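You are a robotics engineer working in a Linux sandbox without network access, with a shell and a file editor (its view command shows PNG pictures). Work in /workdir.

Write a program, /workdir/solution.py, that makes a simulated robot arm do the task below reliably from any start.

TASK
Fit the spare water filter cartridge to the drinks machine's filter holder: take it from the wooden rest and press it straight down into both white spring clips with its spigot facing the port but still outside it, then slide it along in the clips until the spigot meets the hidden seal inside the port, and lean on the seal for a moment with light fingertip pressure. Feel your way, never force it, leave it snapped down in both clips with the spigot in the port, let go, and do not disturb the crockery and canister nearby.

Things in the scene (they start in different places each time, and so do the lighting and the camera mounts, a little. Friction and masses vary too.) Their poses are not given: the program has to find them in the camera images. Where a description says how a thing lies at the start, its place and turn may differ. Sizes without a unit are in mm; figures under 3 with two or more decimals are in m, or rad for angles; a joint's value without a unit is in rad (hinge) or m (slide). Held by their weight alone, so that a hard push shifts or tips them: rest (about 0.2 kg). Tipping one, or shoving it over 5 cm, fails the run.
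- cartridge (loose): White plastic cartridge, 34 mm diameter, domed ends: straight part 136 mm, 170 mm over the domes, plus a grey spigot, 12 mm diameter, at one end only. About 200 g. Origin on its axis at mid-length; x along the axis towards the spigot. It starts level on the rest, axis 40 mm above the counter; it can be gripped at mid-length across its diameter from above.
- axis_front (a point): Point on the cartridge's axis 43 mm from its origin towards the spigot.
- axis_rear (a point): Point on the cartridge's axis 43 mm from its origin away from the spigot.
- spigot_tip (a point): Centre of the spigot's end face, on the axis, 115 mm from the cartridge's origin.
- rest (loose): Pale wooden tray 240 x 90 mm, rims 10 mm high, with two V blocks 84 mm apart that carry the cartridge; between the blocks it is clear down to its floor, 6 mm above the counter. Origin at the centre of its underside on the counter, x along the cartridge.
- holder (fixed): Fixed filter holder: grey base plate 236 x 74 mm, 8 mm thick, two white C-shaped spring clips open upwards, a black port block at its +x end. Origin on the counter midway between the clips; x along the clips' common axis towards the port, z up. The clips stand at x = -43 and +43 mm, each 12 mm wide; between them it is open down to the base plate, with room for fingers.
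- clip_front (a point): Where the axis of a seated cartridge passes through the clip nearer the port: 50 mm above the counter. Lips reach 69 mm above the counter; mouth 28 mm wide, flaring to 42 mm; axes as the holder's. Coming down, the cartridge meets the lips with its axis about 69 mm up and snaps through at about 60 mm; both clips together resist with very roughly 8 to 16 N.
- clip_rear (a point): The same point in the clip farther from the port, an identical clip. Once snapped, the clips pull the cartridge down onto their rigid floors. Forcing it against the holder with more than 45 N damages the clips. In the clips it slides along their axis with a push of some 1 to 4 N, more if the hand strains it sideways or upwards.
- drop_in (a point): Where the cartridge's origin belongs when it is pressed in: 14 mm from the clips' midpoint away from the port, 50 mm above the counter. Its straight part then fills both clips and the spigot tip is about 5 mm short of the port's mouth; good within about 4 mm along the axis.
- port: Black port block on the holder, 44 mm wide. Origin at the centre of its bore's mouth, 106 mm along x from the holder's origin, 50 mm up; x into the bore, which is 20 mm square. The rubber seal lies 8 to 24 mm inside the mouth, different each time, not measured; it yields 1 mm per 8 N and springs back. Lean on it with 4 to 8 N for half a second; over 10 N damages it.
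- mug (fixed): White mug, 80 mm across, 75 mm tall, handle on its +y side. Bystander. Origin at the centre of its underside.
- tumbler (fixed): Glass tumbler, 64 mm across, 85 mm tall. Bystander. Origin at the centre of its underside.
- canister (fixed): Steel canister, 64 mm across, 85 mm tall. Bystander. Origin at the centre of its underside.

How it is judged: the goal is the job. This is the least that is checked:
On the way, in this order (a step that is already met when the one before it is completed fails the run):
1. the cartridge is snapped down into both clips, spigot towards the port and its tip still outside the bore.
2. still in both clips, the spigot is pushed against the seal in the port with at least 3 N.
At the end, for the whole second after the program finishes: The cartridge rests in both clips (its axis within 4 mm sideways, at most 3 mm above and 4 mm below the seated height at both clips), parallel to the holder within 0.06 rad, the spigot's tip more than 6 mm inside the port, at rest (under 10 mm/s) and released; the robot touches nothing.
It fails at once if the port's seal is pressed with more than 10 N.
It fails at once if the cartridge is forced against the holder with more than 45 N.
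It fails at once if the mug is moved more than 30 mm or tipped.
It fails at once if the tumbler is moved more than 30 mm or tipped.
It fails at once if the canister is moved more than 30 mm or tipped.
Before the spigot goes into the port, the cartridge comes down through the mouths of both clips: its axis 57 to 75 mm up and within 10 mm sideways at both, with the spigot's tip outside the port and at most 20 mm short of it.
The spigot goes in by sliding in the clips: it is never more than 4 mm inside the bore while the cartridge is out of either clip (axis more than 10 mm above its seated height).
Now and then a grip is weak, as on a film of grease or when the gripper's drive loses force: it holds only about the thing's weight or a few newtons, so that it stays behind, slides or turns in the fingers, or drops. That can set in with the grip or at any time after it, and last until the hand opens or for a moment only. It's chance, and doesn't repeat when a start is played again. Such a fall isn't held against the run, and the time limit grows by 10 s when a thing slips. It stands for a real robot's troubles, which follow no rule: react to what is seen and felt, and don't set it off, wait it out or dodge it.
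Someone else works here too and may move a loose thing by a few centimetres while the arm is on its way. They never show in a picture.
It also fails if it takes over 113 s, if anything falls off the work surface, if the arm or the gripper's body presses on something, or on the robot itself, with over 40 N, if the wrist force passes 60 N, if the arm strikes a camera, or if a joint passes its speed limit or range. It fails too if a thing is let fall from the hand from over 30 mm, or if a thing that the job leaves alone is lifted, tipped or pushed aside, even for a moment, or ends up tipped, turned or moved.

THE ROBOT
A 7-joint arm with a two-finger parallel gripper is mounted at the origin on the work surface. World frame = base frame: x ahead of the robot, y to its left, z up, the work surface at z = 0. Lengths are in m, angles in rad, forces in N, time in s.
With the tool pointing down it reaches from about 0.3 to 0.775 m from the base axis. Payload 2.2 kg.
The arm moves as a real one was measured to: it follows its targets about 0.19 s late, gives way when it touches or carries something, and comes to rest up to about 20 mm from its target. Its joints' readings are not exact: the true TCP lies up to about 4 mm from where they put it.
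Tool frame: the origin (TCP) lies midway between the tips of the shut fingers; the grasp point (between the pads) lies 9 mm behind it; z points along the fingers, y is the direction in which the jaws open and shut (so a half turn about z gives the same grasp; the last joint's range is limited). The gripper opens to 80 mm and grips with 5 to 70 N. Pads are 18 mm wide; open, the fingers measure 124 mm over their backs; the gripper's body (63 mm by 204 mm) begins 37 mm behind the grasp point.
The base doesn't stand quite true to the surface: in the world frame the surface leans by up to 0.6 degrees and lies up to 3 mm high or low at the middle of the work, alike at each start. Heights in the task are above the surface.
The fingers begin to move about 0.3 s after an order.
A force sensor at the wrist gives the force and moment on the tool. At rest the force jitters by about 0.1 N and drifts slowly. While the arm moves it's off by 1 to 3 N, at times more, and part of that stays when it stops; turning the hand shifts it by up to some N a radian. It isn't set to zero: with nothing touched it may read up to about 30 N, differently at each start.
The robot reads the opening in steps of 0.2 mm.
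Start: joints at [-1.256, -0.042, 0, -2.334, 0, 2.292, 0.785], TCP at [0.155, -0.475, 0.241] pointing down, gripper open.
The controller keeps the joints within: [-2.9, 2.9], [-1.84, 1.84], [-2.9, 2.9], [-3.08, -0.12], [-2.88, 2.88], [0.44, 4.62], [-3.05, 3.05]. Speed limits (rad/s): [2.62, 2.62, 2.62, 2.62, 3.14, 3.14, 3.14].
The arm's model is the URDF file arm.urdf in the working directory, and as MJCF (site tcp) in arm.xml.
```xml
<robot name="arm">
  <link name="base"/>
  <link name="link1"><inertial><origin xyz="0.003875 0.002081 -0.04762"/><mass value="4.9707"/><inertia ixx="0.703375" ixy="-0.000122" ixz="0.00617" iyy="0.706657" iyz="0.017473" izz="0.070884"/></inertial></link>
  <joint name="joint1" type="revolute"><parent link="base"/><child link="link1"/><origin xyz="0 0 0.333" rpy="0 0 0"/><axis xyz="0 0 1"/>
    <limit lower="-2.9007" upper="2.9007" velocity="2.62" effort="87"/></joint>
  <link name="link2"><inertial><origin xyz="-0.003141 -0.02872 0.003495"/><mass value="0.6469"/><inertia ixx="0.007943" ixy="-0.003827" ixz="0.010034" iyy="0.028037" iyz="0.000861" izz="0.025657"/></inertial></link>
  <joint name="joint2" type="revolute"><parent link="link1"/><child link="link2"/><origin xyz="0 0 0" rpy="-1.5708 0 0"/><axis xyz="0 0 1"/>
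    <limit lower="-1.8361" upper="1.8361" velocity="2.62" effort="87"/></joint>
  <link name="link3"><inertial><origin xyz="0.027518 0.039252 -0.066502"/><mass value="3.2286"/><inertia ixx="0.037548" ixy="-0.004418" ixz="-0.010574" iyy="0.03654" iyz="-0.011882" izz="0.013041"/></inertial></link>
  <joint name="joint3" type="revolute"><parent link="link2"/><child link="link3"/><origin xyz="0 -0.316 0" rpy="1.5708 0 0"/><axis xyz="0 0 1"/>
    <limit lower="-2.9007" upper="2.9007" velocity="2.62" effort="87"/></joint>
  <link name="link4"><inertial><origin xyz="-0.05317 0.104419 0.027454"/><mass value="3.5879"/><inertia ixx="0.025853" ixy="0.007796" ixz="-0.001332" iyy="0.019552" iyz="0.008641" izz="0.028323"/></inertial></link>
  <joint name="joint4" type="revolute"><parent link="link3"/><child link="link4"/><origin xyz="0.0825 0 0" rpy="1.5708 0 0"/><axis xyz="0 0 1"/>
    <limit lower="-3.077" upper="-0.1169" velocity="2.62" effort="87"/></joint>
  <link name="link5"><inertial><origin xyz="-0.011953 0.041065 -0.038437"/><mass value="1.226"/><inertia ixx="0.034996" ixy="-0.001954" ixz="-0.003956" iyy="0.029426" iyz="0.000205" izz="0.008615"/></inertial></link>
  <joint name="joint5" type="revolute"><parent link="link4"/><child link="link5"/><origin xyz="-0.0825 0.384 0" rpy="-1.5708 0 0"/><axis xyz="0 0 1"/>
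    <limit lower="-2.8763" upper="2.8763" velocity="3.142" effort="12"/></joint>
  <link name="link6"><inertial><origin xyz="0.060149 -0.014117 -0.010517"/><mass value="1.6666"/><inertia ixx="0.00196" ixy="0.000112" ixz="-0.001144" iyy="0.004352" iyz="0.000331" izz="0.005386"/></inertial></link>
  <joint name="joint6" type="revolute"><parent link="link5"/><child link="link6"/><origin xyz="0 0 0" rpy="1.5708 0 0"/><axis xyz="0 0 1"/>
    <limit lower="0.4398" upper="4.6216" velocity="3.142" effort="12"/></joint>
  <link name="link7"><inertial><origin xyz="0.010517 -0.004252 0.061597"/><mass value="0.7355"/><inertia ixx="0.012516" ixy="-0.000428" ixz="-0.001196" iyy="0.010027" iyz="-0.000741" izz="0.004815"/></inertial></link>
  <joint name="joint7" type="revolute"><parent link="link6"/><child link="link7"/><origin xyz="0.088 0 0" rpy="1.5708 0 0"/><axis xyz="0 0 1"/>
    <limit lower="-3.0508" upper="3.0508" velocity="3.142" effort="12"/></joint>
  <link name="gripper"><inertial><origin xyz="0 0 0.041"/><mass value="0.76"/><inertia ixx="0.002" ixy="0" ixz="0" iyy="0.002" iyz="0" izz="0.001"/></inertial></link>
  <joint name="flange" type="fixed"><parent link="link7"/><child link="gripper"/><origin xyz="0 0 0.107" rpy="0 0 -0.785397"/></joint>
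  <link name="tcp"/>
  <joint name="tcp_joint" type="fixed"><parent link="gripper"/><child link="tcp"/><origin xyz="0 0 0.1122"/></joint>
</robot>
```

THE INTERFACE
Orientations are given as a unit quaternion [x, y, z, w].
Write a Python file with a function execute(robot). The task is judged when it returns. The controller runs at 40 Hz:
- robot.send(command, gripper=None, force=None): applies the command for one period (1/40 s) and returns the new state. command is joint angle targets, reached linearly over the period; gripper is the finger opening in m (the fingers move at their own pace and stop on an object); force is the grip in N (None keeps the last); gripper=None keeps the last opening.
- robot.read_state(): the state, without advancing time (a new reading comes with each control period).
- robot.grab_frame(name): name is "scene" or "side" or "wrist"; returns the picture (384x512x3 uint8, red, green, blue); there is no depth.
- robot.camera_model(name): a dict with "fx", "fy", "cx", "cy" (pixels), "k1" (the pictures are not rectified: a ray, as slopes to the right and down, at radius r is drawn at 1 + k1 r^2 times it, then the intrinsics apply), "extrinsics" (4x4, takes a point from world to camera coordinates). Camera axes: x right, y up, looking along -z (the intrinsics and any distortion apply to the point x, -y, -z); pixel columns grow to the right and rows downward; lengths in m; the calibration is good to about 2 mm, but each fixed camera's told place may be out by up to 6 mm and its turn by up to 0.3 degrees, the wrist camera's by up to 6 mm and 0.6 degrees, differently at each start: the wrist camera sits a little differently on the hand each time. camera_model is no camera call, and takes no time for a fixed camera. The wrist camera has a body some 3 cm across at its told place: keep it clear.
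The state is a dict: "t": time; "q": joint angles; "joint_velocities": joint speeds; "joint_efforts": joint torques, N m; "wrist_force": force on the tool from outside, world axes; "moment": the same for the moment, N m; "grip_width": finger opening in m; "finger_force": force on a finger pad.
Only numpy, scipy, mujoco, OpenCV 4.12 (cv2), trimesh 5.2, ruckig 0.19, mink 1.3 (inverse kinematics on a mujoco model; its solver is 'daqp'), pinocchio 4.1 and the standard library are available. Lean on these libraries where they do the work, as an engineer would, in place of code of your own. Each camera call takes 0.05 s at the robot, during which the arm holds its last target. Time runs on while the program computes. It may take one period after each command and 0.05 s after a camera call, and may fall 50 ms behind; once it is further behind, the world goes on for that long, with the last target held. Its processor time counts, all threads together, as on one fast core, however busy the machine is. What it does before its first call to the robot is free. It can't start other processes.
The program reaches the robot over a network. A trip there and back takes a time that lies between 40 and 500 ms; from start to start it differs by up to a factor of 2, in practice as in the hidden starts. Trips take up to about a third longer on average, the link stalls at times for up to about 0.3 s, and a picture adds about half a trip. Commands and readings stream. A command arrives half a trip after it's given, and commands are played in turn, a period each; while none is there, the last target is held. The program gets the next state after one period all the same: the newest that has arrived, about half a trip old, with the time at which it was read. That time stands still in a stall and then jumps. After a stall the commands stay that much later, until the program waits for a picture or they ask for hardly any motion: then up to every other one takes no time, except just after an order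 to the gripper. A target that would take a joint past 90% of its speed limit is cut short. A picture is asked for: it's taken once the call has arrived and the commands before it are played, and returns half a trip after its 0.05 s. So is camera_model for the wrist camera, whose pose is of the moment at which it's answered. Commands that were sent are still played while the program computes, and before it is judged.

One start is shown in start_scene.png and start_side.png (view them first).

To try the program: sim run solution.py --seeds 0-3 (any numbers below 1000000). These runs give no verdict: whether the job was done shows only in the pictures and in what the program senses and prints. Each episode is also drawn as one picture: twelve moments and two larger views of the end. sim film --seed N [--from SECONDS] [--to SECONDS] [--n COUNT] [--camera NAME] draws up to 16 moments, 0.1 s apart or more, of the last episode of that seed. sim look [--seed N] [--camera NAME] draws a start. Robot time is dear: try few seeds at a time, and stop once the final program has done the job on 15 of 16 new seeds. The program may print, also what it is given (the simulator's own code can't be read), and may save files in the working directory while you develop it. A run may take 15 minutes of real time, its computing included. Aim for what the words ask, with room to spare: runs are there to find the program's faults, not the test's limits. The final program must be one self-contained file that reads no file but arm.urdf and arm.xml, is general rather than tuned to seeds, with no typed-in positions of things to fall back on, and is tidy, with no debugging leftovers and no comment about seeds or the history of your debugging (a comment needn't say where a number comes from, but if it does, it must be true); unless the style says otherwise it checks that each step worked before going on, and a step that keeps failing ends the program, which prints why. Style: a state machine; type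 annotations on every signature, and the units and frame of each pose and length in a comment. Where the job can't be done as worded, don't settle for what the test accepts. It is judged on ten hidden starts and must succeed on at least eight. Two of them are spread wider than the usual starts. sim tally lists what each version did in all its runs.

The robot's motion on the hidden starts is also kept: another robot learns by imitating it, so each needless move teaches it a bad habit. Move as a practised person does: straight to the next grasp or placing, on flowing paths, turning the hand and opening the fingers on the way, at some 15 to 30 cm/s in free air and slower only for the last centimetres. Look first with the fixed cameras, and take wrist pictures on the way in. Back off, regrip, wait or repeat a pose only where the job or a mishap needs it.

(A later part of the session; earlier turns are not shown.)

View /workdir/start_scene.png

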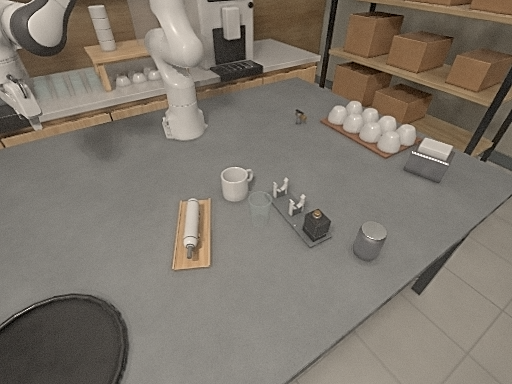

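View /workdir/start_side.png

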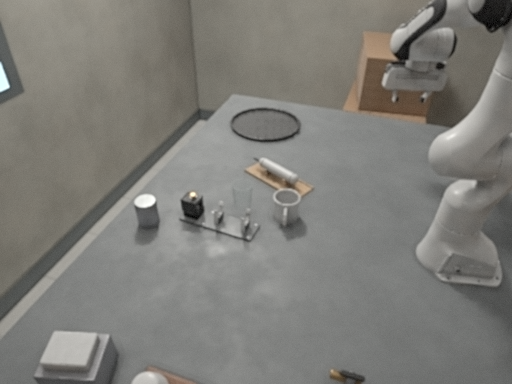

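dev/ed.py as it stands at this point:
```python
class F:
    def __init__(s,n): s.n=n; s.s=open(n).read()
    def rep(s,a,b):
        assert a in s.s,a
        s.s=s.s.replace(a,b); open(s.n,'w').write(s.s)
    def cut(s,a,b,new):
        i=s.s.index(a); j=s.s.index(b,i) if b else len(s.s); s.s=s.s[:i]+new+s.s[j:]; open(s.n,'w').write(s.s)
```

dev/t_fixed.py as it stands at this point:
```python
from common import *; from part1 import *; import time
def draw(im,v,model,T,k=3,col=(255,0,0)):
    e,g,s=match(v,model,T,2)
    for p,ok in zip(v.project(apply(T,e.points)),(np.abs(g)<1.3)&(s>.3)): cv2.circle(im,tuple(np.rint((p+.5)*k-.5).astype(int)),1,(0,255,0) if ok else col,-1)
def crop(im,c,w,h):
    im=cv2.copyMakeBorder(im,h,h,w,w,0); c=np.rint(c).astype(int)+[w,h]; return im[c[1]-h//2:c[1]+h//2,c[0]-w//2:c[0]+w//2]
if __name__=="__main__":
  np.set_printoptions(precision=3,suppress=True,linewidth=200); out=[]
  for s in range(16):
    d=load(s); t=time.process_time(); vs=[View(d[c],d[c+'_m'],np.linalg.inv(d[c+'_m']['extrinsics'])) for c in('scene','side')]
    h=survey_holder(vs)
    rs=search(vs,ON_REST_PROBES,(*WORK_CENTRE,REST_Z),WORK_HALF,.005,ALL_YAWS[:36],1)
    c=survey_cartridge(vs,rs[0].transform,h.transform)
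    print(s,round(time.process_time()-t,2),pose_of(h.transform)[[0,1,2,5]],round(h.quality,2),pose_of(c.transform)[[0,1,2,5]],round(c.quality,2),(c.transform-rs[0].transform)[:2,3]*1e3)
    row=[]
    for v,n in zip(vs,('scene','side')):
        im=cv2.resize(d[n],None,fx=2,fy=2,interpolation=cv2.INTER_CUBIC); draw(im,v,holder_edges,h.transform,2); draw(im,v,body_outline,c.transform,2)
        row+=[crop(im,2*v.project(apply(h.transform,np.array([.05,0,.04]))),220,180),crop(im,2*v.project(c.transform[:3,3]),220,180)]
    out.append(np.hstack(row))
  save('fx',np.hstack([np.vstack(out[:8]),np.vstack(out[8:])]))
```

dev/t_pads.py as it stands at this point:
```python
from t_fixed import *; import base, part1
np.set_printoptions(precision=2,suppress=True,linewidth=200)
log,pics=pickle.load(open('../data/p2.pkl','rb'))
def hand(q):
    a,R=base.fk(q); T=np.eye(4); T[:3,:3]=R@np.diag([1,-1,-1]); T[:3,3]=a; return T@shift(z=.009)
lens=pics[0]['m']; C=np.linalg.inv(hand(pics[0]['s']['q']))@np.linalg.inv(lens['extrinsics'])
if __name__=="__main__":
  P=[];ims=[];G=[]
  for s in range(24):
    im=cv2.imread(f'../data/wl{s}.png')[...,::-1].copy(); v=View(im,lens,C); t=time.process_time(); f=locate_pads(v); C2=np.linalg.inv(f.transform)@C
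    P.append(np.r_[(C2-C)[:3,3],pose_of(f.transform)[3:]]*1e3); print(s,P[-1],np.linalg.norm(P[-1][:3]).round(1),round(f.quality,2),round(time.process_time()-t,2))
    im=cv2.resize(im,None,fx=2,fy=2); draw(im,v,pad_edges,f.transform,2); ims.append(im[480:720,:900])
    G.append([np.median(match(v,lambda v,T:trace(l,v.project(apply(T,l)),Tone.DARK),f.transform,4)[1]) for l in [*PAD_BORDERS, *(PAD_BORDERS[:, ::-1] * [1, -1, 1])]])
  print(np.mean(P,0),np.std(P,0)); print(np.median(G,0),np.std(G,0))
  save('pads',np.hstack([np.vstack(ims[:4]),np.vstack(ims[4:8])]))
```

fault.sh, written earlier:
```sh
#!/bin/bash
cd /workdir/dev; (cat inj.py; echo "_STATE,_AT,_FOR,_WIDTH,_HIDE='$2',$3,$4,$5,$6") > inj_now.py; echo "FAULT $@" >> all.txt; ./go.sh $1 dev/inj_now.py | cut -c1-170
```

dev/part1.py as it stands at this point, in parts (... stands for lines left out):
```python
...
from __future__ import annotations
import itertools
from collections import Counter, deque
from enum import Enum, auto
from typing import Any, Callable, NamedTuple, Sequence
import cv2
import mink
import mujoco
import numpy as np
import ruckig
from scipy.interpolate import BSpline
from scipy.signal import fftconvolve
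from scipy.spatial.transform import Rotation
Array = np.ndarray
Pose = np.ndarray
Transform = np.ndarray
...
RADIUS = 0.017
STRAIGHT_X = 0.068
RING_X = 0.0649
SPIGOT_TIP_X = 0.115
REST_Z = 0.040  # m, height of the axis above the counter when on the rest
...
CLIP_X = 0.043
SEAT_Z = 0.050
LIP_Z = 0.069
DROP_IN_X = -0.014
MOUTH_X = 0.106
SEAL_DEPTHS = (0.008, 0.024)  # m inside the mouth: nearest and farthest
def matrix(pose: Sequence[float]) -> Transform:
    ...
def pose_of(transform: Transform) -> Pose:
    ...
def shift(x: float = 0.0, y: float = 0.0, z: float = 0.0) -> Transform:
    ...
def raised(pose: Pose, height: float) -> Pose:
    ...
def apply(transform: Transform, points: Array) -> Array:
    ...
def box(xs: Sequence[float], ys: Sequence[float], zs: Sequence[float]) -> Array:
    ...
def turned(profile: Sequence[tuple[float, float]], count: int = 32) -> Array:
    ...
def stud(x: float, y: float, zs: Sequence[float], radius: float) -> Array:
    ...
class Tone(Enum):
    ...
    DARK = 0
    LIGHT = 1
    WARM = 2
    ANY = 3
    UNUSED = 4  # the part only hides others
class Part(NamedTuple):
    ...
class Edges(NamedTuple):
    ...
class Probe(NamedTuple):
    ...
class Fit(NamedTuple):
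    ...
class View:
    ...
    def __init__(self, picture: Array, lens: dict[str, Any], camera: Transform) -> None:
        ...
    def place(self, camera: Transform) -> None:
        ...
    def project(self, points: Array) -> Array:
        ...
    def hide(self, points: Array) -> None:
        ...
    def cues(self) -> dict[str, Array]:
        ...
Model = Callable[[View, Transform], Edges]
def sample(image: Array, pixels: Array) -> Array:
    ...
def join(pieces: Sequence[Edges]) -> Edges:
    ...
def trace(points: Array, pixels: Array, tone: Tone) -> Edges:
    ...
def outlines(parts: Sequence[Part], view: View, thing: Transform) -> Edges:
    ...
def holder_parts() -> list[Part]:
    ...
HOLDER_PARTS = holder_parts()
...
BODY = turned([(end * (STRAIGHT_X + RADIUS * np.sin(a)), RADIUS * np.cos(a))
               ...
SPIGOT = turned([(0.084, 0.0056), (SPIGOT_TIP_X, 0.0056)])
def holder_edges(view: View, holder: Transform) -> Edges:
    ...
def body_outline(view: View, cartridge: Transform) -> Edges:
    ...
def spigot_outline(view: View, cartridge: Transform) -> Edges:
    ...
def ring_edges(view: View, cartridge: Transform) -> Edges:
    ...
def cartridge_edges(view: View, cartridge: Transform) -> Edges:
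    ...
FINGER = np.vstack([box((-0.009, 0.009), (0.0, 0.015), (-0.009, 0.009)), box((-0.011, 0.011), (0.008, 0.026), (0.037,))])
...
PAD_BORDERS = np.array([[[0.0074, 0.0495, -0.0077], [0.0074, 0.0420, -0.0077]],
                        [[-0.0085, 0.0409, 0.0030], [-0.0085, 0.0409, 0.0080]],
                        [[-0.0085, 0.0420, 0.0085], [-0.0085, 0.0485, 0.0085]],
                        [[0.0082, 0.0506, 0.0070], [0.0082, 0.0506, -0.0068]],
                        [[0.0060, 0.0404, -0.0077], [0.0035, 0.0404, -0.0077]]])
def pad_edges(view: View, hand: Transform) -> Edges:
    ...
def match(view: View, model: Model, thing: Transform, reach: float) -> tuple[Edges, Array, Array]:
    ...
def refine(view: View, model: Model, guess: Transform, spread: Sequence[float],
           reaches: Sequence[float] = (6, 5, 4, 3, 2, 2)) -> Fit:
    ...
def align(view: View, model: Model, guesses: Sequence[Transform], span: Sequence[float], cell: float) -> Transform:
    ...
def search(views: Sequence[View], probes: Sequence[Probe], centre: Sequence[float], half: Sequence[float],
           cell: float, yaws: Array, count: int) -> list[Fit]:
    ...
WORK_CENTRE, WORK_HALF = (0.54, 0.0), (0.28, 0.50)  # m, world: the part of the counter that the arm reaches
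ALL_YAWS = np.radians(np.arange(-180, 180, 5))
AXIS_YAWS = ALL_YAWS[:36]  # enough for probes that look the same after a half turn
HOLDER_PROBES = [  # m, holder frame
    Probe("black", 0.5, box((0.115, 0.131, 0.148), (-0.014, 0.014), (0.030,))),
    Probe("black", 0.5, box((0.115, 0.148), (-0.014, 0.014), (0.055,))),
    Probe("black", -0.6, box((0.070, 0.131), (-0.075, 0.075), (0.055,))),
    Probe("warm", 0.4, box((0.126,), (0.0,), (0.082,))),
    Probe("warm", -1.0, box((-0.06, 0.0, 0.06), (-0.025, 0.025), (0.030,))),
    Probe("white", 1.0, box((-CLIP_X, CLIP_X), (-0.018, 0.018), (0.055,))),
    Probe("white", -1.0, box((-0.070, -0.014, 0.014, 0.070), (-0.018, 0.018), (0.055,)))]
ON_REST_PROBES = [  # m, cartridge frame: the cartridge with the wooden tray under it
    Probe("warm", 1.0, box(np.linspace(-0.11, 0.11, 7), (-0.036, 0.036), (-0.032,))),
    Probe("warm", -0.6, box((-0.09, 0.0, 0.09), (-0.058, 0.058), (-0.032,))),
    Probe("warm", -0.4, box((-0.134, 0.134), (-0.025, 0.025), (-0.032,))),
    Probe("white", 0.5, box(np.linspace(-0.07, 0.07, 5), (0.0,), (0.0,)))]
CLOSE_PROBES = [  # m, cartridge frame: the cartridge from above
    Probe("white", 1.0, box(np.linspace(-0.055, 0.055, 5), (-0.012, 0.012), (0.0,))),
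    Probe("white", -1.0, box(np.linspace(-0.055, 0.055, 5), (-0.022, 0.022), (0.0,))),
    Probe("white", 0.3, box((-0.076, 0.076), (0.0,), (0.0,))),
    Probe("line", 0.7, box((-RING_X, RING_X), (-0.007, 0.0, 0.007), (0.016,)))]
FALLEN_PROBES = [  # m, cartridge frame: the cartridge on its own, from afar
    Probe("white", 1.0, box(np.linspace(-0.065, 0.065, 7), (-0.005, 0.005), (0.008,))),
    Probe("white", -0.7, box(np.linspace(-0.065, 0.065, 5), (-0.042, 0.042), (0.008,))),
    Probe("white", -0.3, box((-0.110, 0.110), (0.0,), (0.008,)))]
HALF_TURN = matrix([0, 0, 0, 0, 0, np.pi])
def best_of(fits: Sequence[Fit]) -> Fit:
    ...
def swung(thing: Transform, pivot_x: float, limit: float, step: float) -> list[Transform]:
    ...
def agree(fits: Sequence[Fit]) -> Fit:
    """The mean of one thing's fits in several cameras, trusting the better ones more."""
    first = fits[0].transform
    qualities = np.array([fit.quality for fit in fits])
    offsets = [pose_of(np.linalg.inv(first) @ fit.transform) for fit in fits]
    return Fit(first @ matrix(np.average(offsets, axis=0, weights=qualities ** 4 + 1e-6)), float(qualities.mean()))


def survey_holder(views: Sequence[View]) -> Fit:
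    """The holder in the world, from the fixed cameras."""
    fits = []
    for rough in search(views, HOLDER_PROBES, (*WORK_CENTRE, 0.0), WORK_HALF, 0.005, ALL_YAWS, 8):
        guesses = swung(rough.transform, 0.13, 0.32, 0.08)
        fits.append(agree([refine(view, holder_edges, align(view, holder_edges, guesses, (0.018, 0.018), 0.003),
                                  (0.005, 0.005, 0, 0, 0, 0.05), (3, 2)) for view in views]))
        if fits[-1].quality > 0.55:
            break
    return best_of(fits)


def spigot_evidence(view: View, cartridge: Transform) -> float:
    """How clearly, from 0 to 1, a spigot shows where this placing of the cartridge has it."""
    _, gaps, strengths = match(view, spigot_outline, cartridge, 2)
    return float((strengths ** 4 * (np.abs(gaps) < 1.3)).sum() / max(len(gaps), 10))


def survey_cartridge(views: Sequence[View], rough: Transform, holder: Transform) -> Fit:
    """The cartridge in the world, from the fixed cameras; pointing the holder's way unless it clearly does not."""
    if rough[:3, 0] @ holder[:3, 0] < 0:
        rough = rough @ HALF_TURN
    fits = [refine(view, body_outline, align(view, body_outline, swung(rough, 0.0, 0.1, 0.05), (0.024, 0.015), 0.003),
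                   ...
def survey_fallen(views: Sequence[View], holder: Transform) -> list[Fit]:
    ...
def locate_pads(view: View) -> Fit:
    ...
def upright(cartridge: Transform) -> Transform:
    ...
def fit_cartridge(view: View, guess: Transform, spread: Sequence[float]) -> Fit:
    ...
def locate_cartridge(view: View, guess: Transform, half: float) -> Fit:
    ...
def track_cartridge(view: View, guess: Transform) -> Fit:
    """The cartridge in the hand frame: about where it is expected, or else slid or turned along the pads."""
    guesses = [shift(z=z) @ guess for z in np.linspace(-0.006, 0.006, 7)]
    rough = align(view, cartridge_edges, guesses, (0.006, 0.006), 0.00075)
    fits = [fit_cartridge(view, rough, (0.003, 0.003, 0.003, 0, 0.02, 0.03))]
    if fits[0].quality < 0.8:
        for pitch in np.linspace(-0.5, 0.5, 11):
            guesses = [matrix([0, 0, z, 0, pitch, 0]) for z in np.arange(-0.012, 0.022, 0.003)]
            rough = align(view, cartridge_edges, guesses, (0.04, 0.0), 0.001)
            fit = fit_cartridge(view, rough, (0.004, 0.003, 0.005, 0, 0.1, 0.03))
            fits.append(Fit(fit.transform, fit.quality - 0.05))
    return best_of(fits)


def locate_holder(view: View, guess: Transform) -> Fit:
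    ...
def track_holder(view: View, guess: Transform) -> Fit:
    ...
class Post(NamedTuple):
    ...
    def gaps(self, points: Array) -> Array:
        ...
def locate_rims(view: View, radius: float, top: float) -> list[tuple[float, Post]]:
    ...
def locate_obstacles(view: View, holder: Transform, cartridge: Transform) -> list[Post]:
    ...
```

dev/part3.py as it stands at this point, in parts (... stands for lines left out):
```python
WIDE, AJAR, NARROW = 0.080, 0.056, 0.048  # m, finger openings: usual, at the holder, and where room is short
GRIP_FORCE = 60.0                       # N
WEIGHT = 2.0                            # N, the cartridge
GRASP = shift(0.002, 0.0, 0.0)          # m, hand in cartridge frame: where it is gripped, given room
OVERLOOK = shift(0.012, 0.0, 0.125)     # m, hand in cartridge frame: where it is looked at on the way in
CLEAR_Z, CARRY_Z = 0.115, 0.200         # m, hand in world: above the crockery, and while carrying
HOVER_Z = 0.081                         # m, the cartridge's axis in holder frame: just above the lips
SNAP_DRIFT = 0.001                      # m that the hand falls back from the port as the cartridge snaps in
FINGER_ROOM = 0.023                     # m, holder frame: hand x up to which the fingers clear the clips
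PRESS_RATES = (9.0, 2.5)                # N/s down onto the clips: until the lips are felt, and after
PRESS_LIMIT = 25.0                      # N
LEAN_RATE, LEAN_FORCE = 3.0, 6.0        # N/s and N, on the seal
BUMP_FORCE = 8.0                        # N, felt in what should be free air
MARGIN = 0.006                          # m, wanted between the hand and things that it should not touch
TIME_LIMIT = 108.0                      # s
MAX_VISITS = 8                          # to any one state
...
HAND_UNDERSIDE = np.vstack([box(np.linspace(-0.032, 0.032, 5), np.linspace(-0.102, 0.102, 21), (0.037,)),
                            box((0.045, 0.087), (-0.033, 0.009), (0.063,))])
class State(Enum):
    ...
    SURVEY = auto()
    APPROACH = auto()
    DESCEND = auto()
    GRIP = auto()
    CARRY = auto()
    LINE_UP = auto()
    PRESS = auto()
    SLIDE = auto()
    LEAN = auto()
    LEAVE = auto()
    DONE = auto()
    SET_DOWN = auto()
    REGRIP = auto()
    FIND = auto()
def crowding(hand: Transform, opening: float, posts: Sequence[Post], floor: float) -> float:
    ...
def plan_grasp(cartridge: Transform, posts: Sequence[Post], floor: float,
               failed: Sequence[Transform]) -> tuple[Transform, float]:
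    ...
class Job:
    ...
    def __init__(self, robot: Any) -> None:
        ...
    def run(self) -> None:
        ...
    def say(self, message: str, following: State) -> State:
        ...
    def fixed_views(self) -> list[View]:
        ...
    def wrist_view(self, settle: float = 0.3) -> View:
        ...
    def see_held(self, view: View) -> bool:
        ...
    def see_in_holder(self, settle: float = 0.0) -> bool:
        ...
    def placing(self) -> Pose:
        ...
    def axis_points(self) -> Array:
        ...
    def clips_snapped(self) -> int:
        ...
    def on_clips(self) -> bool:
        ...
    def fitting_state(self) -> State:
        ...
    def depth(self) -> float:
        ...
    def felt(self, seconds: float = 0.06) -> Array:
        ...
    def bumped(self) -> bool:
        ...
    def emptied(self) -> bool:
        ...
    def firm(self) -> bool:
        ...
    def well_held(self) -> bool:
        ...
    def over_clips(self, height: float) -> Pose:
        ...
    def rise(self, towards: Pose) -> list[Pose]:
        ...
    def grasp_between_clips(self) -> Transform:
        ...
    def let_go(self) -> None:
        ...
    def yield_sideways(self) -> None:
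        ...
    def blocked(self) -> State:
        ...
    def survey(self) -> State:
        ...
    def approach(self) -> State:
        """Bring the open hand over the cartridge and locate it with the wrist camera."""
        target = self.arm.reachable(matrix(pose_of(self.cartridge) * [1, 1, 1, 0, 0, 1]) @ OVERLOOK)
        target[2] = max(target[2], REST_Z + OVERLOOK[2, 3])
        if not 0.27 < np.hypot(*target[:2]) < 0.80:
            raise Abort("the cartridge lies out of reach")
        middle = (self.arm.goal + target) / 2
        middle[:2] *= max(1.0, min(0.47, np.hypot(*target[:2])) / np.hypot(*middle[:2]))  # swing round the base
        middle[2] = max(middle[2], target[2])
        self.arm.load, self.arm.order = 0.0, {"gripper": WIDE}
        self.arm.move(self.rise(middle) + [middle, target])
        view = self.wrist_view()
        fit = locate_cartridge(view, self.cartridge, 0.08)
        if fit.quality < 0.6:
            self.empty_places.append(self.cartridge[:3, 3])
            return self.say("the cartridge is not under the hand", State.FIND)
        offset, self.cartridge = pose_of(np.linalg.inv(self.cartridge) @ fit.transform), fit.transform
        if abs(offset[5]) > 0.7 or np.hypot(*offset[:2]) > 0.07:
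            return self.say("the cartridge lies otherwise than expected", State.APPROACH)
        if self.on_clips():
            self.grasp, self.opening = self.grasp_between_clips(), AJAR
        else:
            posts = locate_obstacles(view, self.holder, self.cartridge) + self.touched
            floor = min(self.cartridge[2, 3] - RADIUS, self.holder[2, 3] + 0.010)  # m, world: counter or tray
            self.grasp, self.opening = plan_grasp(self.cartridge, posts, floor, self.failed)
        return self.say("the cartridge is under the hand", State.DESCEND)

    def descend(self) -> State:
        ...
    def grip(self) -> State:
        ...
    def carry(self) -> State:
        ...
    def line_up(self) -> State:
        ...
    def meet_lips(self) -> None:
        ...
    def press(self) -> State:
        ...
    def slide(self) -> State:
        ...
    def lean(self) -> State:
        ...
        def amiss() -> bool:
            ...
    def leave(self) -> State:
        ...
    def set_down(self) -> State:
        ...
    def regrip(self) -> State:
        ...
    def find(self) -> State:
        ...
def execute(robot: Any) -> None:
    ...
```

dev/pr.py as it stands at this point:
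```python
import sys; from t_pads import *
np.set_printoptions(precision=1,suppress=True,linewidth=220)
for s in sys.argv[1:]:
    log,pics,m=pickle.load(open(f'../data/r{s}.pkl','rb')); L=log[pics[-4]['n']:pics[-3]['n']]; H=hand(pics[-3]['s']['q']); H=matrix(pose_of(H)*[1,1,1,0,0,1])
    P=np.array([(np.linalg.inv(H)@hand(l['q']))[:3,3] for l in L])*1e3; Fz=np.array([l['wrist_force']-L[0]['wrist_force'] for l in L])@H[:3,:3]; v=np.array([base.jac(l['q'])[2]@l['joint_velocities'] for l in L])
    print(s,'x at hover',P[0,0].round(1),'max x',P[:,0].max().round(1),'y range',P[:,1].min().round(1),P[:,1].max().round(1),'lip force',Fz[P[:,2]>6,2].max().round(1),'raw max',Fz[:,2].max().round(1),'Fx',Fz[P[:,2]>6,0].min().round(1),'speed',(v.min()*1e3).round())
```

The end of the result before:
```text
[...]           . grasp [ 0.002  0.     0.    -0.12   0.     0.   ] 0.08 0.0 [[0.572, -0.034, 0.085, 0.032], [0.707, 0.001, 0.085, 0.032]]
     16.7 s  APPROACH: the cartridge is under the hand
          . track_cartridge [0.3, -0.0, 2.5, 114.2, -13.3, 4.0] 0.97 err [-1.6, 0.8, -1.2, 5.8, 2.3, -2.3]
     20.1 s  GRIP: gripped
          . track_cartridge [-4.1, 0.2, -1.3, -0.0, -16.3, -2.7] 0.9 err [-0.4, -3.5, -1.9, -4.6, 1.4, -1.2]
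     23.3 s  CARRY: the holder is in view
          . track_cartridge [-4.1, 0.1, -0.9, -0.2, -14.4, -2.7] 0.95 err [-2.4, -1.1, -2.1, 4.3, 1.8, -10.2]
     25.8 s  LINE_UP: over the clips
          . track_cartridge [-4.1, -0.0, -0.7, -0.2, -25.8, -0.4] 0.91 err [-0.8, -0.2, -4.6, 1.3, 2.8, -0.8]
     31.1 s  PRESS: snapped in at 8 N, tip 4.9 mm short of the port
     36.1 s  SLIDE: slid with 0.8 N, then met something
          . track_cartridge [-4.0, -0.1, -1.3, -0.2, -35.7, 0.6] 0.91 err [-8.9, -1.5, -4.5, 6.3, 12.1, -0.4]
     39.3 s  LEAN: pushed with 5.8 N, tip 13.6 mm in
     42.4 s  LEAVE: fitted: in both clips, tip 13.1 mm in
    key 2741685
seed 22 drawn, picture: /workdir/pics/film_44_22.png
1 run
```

```bash
cd /workdir/dev; export OMP_NUM_THREADS=1 OPENBLAS_NUM_THREADS=1; python - <<'E'
from ed import F
f=F('part1.py')
f.rep('''    rough = align(view, cartridge_edges, guesses, (0.006, 0.006), 0.00075)
    fits = [fit_cartridge(view, rough, (0.003, 0.003, 0.003, 0, 0.02, 0.03))]
''','''    if len(match(view, ring_edges, guess, 2)[1]) > 20:
        rough = align(view, cartridge_edges, guesses, (0.006, 0.006), 0.00075)
        fits = [fit_cartridge(view, rough, (0.003, 0.003, 0.003, 0, 0.02, 0.03))]
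    else:  # gripped near its rear end it shows no ring, so its place along the axis is taken on trust
        rough = align(view, cartridge_edges, guesses, (0.0, 0.006), 0.00075)
        fits = [refine(view, cartridge_edges, rough, (0, 0.003, 0.003, 0, 0.02, 0.03))]
''')
f.cut("def survey_holder","def spigot_evidence",'''def survey_holder(views: Sequence[View]) -> Fit:
    """The holder in the world, from the fixed cameras; the camera that sees it best gives the other a second start."""

    def fit_near(view: View, guess: Transform) -> Fit:
        rough = align(view, holder_edges, swung(guess, 0.13, 0.32, 0.08), (0.018, 0.018), 0.003)
        return refine(view, holder_edges, rough, (0.005, 0.005, 0, 0, 0, 0.05), (3, 2))

    candidates = []
    for start in search(views, HOLDER_PROBES, (*WORK_CENTRE, 0.0), WORK_HALF, 0.005, ALL_YAWS, 8):
        fits = [fit_near(view, start.transform) for view in views]
        lead = best_of(fits).transform
        candidates.append(agree([best_of([fit, fit_near(view, lead)]) for view, fit in zip(views, fits)]))
        if candidates[-1].quality > 0.55:
            break
    return best_of(candidates)


''')
f=F('part3.py')
f.rep('''        if self.on_clips():
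            self.grasp, self.opening = self.grasp_b''','''        if np.linalg.norm((self.cartridge - self.holder @ shift(CLIP_X))[:2, 3]) < 0.14 and not self.on_clips():
            self.holder = best_of([locate_holder(view, self.holder), Fit(self.holder, 0.55)]).transform
        if self.on_clips():
            self.grasp, self.opening = self.grasp_b''')
E
python t_fixed.py | cut -c1-55; python - <<'E'
from t_pads import *
np.set_printoptions(precision=3)
for s in range(16,23):
    log,pics,m=pickle.load(open(f'../data/r{s}.pkl','rb'))
    f=survey_holder([View(p['im'],m[p['name']],np.linalg.inv(m[p['name']]['extrinsics'])) for p in pics[:2]]); print(s,pose_of(f.transform),round(f.quality,2))
E
./fault.sh 19 LINE_UP 0.1 0.4 0.045 0; ./fault.sh 23 LEAN 0.3 99 0.0346 1 | grep -v 'survey'
```

```text
0 0.51 [ 0.535  0.187  0.    -0.336] 0.74 [ 0.514 -0.11
1 0.47 [ 0.477 -0.169  0.     0.318] 0.69 [0.489 0.33  
2 0.38 [ 0.602  0.167  0.    -0.283] 0.73 [ 0.497 -0.27
3 0.39 [ 0.46  -0.162  0.     0.056] 0.72 [ 0.437  0.23
4 0.41 [ 0.543  0.304  0.    -0.275] 0.81 [ 0.545 -0.26
5 0.4 [ 0.488 -0.244  0.    -0.14 ] 0.71 [ 0.594  0.123
6 0.41 [ 0.517  0.256  0.    -0.083] 0.76 [ 0.587 -0.16
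7 0.42 [ 0.511 -0.083  0.    -0.193] 0.72 [ 0.523  0.1 
8 0.4 [0.477 0.182 0.    0.2  ] 0.73 [ 0.54  -0.294  0.
9 0.39 [ 0.56  -0.137  0.     0.19 ] 0.68 [0.522 0.088 
10 0.24 [ 0.546  0.278  0.    -0.247] 0.72 [ 0.55  -0.1
11 0.26 [ 0.539  0.108  0.    -0.333] 0.67 [ 0.512 -0.2
12 0.27 [ 0.49  -0.186  0.    -0.215] 0.69 [ 0.506  0.2
13 0.25 [ 0.51  -0.273  0.    -0.163] 0.68 [ 0.62   0.0
14 0.25 [ 0.549 -0.129  0.     0.273] 0.63 [0.479 0.302
15 0.27 [ 0.556  0.133  0.    -0.32 ] 0.72 [ 0.529 -0.1
16 [ 0.475 -0.114  0.     0.     0.    -0.101] 0.69
17 [ 0.615  0.077  0.     0.     0.    -0.083] 0.61
18 [ 0.518 -0.266  0.     0.     0.    -0.29 ] 0.62
19 [ 0.471 -0.262  0.     0.     0.    -0.291] 0.64
20 [ 0.498 -0.158  0.     0.     0.     0.006] 0.59
21 [ 0.511  0.241  0.     0.     0.    -0.298] 0.78
22 [ 0.476 -0.245  0.     0.     0.     0.117] 0.73
seed 19: ran (57.9 s, 1.51 s of it while the program computed)
  peaks (forces smoothed over 0.04 s; joint_speed as a share of its limit): {'wrist_N': 8.61, 'joint_speed': 0.27}
  printed:
          . survey_holder [471.4, -262.4, 0.0, 0.0, 0.0, -291.1] 0.64
          . survey_cartridge [548.5, 255.3, 40.0, 0.0, 0.0, 146.5] 0.94
      1.7 s  SURVEY: found the holder and the cartridge
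          . locate_pads [-2.5, 5.4, 0.1, -1.0, 0.0, -3.6] 0.78
          . locate_cartridge [555.5, 249.3, 45.9, 0.0, 0.0, 147.5] 0.97 err [-0.4, 1.0, 0.0, 1.1, -2.7, -1.7]
          . grasp [0.002 0.    0.    0.    0.    0.   ] 0.08 0.0 []
      6.8 s  APPROACH: the cartridge is under the hand
          . track_cartridge [-0.4, 2.0, 1.4, 0.3, -19.5, -0.0] 0.97 err [-1.3, -0.2, -0.8, -0.3, 2.6, -2.0]
     10.4 s  GRIP: gripped
          . track_cartridge [-4.1, -0.5, -1.8, -0.0, -12.2, -1.5] 0.89 err [-1.4, -2.2, -0.7, -1.2, -1.5, -2.1]
          . locate_holder [475.0, -268.5, 1.7, 0.0, 0.0, -313.5] 0.67
     14.3 s  CARRY: the holder is in view
          . track_cartridge [1.2, -4.2, -6.9, -0.0, -13.5, -0.5] 0.35 err [-0.7, -0.6, 1.6, -0.1, -0.9, -8.4]
     16.8 s  LINE_UP: the cartridge is not seen in the fingers
          . locate_cartridge [550.0, -213.4, 17.1, 0.0, 0.0, -288.3] 0.99 err [1.6, -1.7, 2.8, -2.2, -6.8, -2.6]
     20.4 s  FIND: found the cartridge
          . locate_cartridge [550.8, -213.7, 19.9, 0.0, 0.0, -291.2] 0.95 err [0.5, -0.3, -0.2, -2.1, -3.1, 2.5]
          . locate_holder [476.6, -267.9, 3.9, 0.0, 0.0, -313.2] 0.78
          . grasp [ 0.002  0.001  0.004 -0.24   0.     0.   ] 0.048 0.5987 []
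     22.6 s  APPROACH: the cartridge is under the hand
          . track_cartridge [0.6, 1.0, -2.1, 237.1, -20.9, 4.5] 0.96 err [-1.9, 0.7, -1.3, 2.9, 5.1, -3.9]
     26.1 s  GRIP: gripped
          . track_cartridge [-2.2, -0.6, -4.0, 0.0, -8.8, -3.0] 0.9 err [-1.1, -2.6, -1.6, -5.3, 0.2, -1.6]
          . locate_holder [474.8, -267.8, 1.8, 0.0, 0.0, -315.0] 0.67
     28.6 s  CARRY: the holder is in view
          . track_cartridge [-2.0, -0.6, -4.2, 0.0, -17.7, -3.0] 0.95 err [-2.9, -2.0, -2.3, -2.4, 4.7, -1.9]
          . track_holder [477.5, -268.6, 3.9, 0.0, 0.0, -315.0] 0.79
     31.1 s  LINE_UP: the grip is no good for pressing
     32.4 s  SET_DOWN: the cartridge rests on the lips
          . track_cartridge [-0.6, 2.1, -3.9, 2.6, -7.0, -0.0] 0.96 err [-1.2, 0.2, 0.5, -3.4, -0.3, 0.3]
     36.0 s  GRIP: gripped at the holder
          . track_cartridge [0.4, -0.5, -2.1, 0.0, -19.0, 0.2] 0.97 err [2.0, 0.3, -1.0, -0.4, -2.9, 3.5]
          . track_holder [475.0, -267.3, 0.0, 0.0, 0.0, -315.0] 0.77
     37.7 s  LINE_UP: over the clips
          . track_cartridge [0.3, -0.5, -1.8, 0.0, -25.3, 0.4] 0.92 err [-1.2, 0.6, -4.7, 0.8, 4.5, -0.1]
          . track_holder [475.6, -267.1, 2.2, 0.0, 0.0, -315.0] 0.78
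     42.8 s  PRESS: snapped in at 9 N, tip 7.3 mm short of the port
     49.6 s  SLIDE: slid with 1.0 N, then met something
          . track_cartridge [0.3, -0.5, -1.6, 0.1, -31.3, -1.2] 0.92 err [-8.7, 2.8, -4.9, 2.7, 16.5, 1.3]
     53.0 s  LEAN: pushed with 5.9 N, tip 18.1 mm in
          . track_holder [474.8, -267.9, 1.6, 0.0, 0.0, -315.0] 0.79
     56.3 s  LEAVE: fitted: in both clips, tip 17.7 mm in
    key 2938511
seed 19 drawn, picture: /workdir/pics/film_45_19.png
1 run
seed 23: ran (37.92 s, 0.78 s of it while the program computed)
  peaks (forces smoothed over 0.04 s; joint_speed as a share of its limit): {'wrist_N': 7.86, 'joint_speed': 0.26}
  printed:
      1.0 s  SURVEY: found the holder and the cartridge
          . locate_pads [-1.9, 1.7, 4.5, -1.6, -0.0, -4.2] 0.97
          . locate_cartridge [587.4, -122.6, 42.8, 0.0, 0.0, -287.9] 0.98 err [0.3, 0.5, 0.1, 0.6, -3.2, -1.9]
          . grasp [0.002 0.    0.    0.18  0.    0.   ] 0.08 0.0 [[0.61, -0.012, 0.085, 0.032], [0.691, -0.028, 0.075, 0.04], [0.691, 0.027, 0.068, 0.018]]
      4.8 s  APPROACH: the cartridge is under the hand
          . track_cartridge [1.9, 4.7, 1.7, -174.7, -3.1, -1.7] 0.95 err [-1.8, -1.7, -1.2, -5.3, 3.3, 1.5]
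      8.2 s  GRIP: gripped
          . track_cartridge [-3.9, -0.1, -2.7, -0.0, -0.7, -6.4] 0.91 err [1.2, 3.1, -1.3, 7.1, 0.7, 1.8]
          . locate_holder [581.6, 157.6, 1.2, 0.0, 0.0, -280.5] 0.63
     10.7 s  CARRY: the holder is in view
          . track_cartridge [-4.0, -0.2, -2.6, -0.1, 0.3, -6.1] 0.91 err [-2.3, 1.6, -2.8, 0.1, 6.0, 0.5]
          . track_holder [583.0, 158.5, 4.1, 0.0, 0.0, -280.5] 0.76
     13.6 s  LINE_UP: over the clips
          . track_cartridge [-4.0, -0.2, -2.3, -0.1, -4.6, -6.9] 0.88 err [-0.6, 0.4, -5.0, -1.0, 2.4, 0.7]
          . track_holder [582.9, 159.1, 3.6, 0.0, 0.0, -280.5] 0.61
     18.1 s  PRESS: snapped in at 7 N, tip 6.1 mm short of the port
     24.0 s  SLIDE: slid with 0.7 N, then met something
          . track_cartridge [-11.8, 0.5, -8.4, -0.2, -22.9, -9.9] 0.9 err [3.2, -1.2, 2.1, 2.9, -5.0, -0.5]
     25.8 s  LEAN: no steady push on the seal
          . track_cartridge [-0.2, -0.9, 2.7, -4.0, -8.3, 9.5] 0.91 err [-0.4, 0.6, -1.1, 3.9, 0.5, 0.9]
     28.8 s  GRIP: gripped at the holder
     30.2 s  SLIDE: slid with 0.7 N, then met something
          . track_cartridge [-2.1, -0.3, 1.1, -0.0, -14.8, 4.6] 0.89 err [-5.9, 2.0, -1.1, -1.8, 9.5, -1.7]
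     33.5 s  LEAN: pushed with 5.5 N, tip 15.8 mm in
          . track_holder [582.3, 157.9, 3.4, 0.0, 0.0, -280.5] 0.61
     36.4 s  LEAVE: fitted: in both clips, tip 14.9 mm in
    key 2501868
seed 23 drawn, picture: /workdir/pics/film_46_23.png
1 run
```

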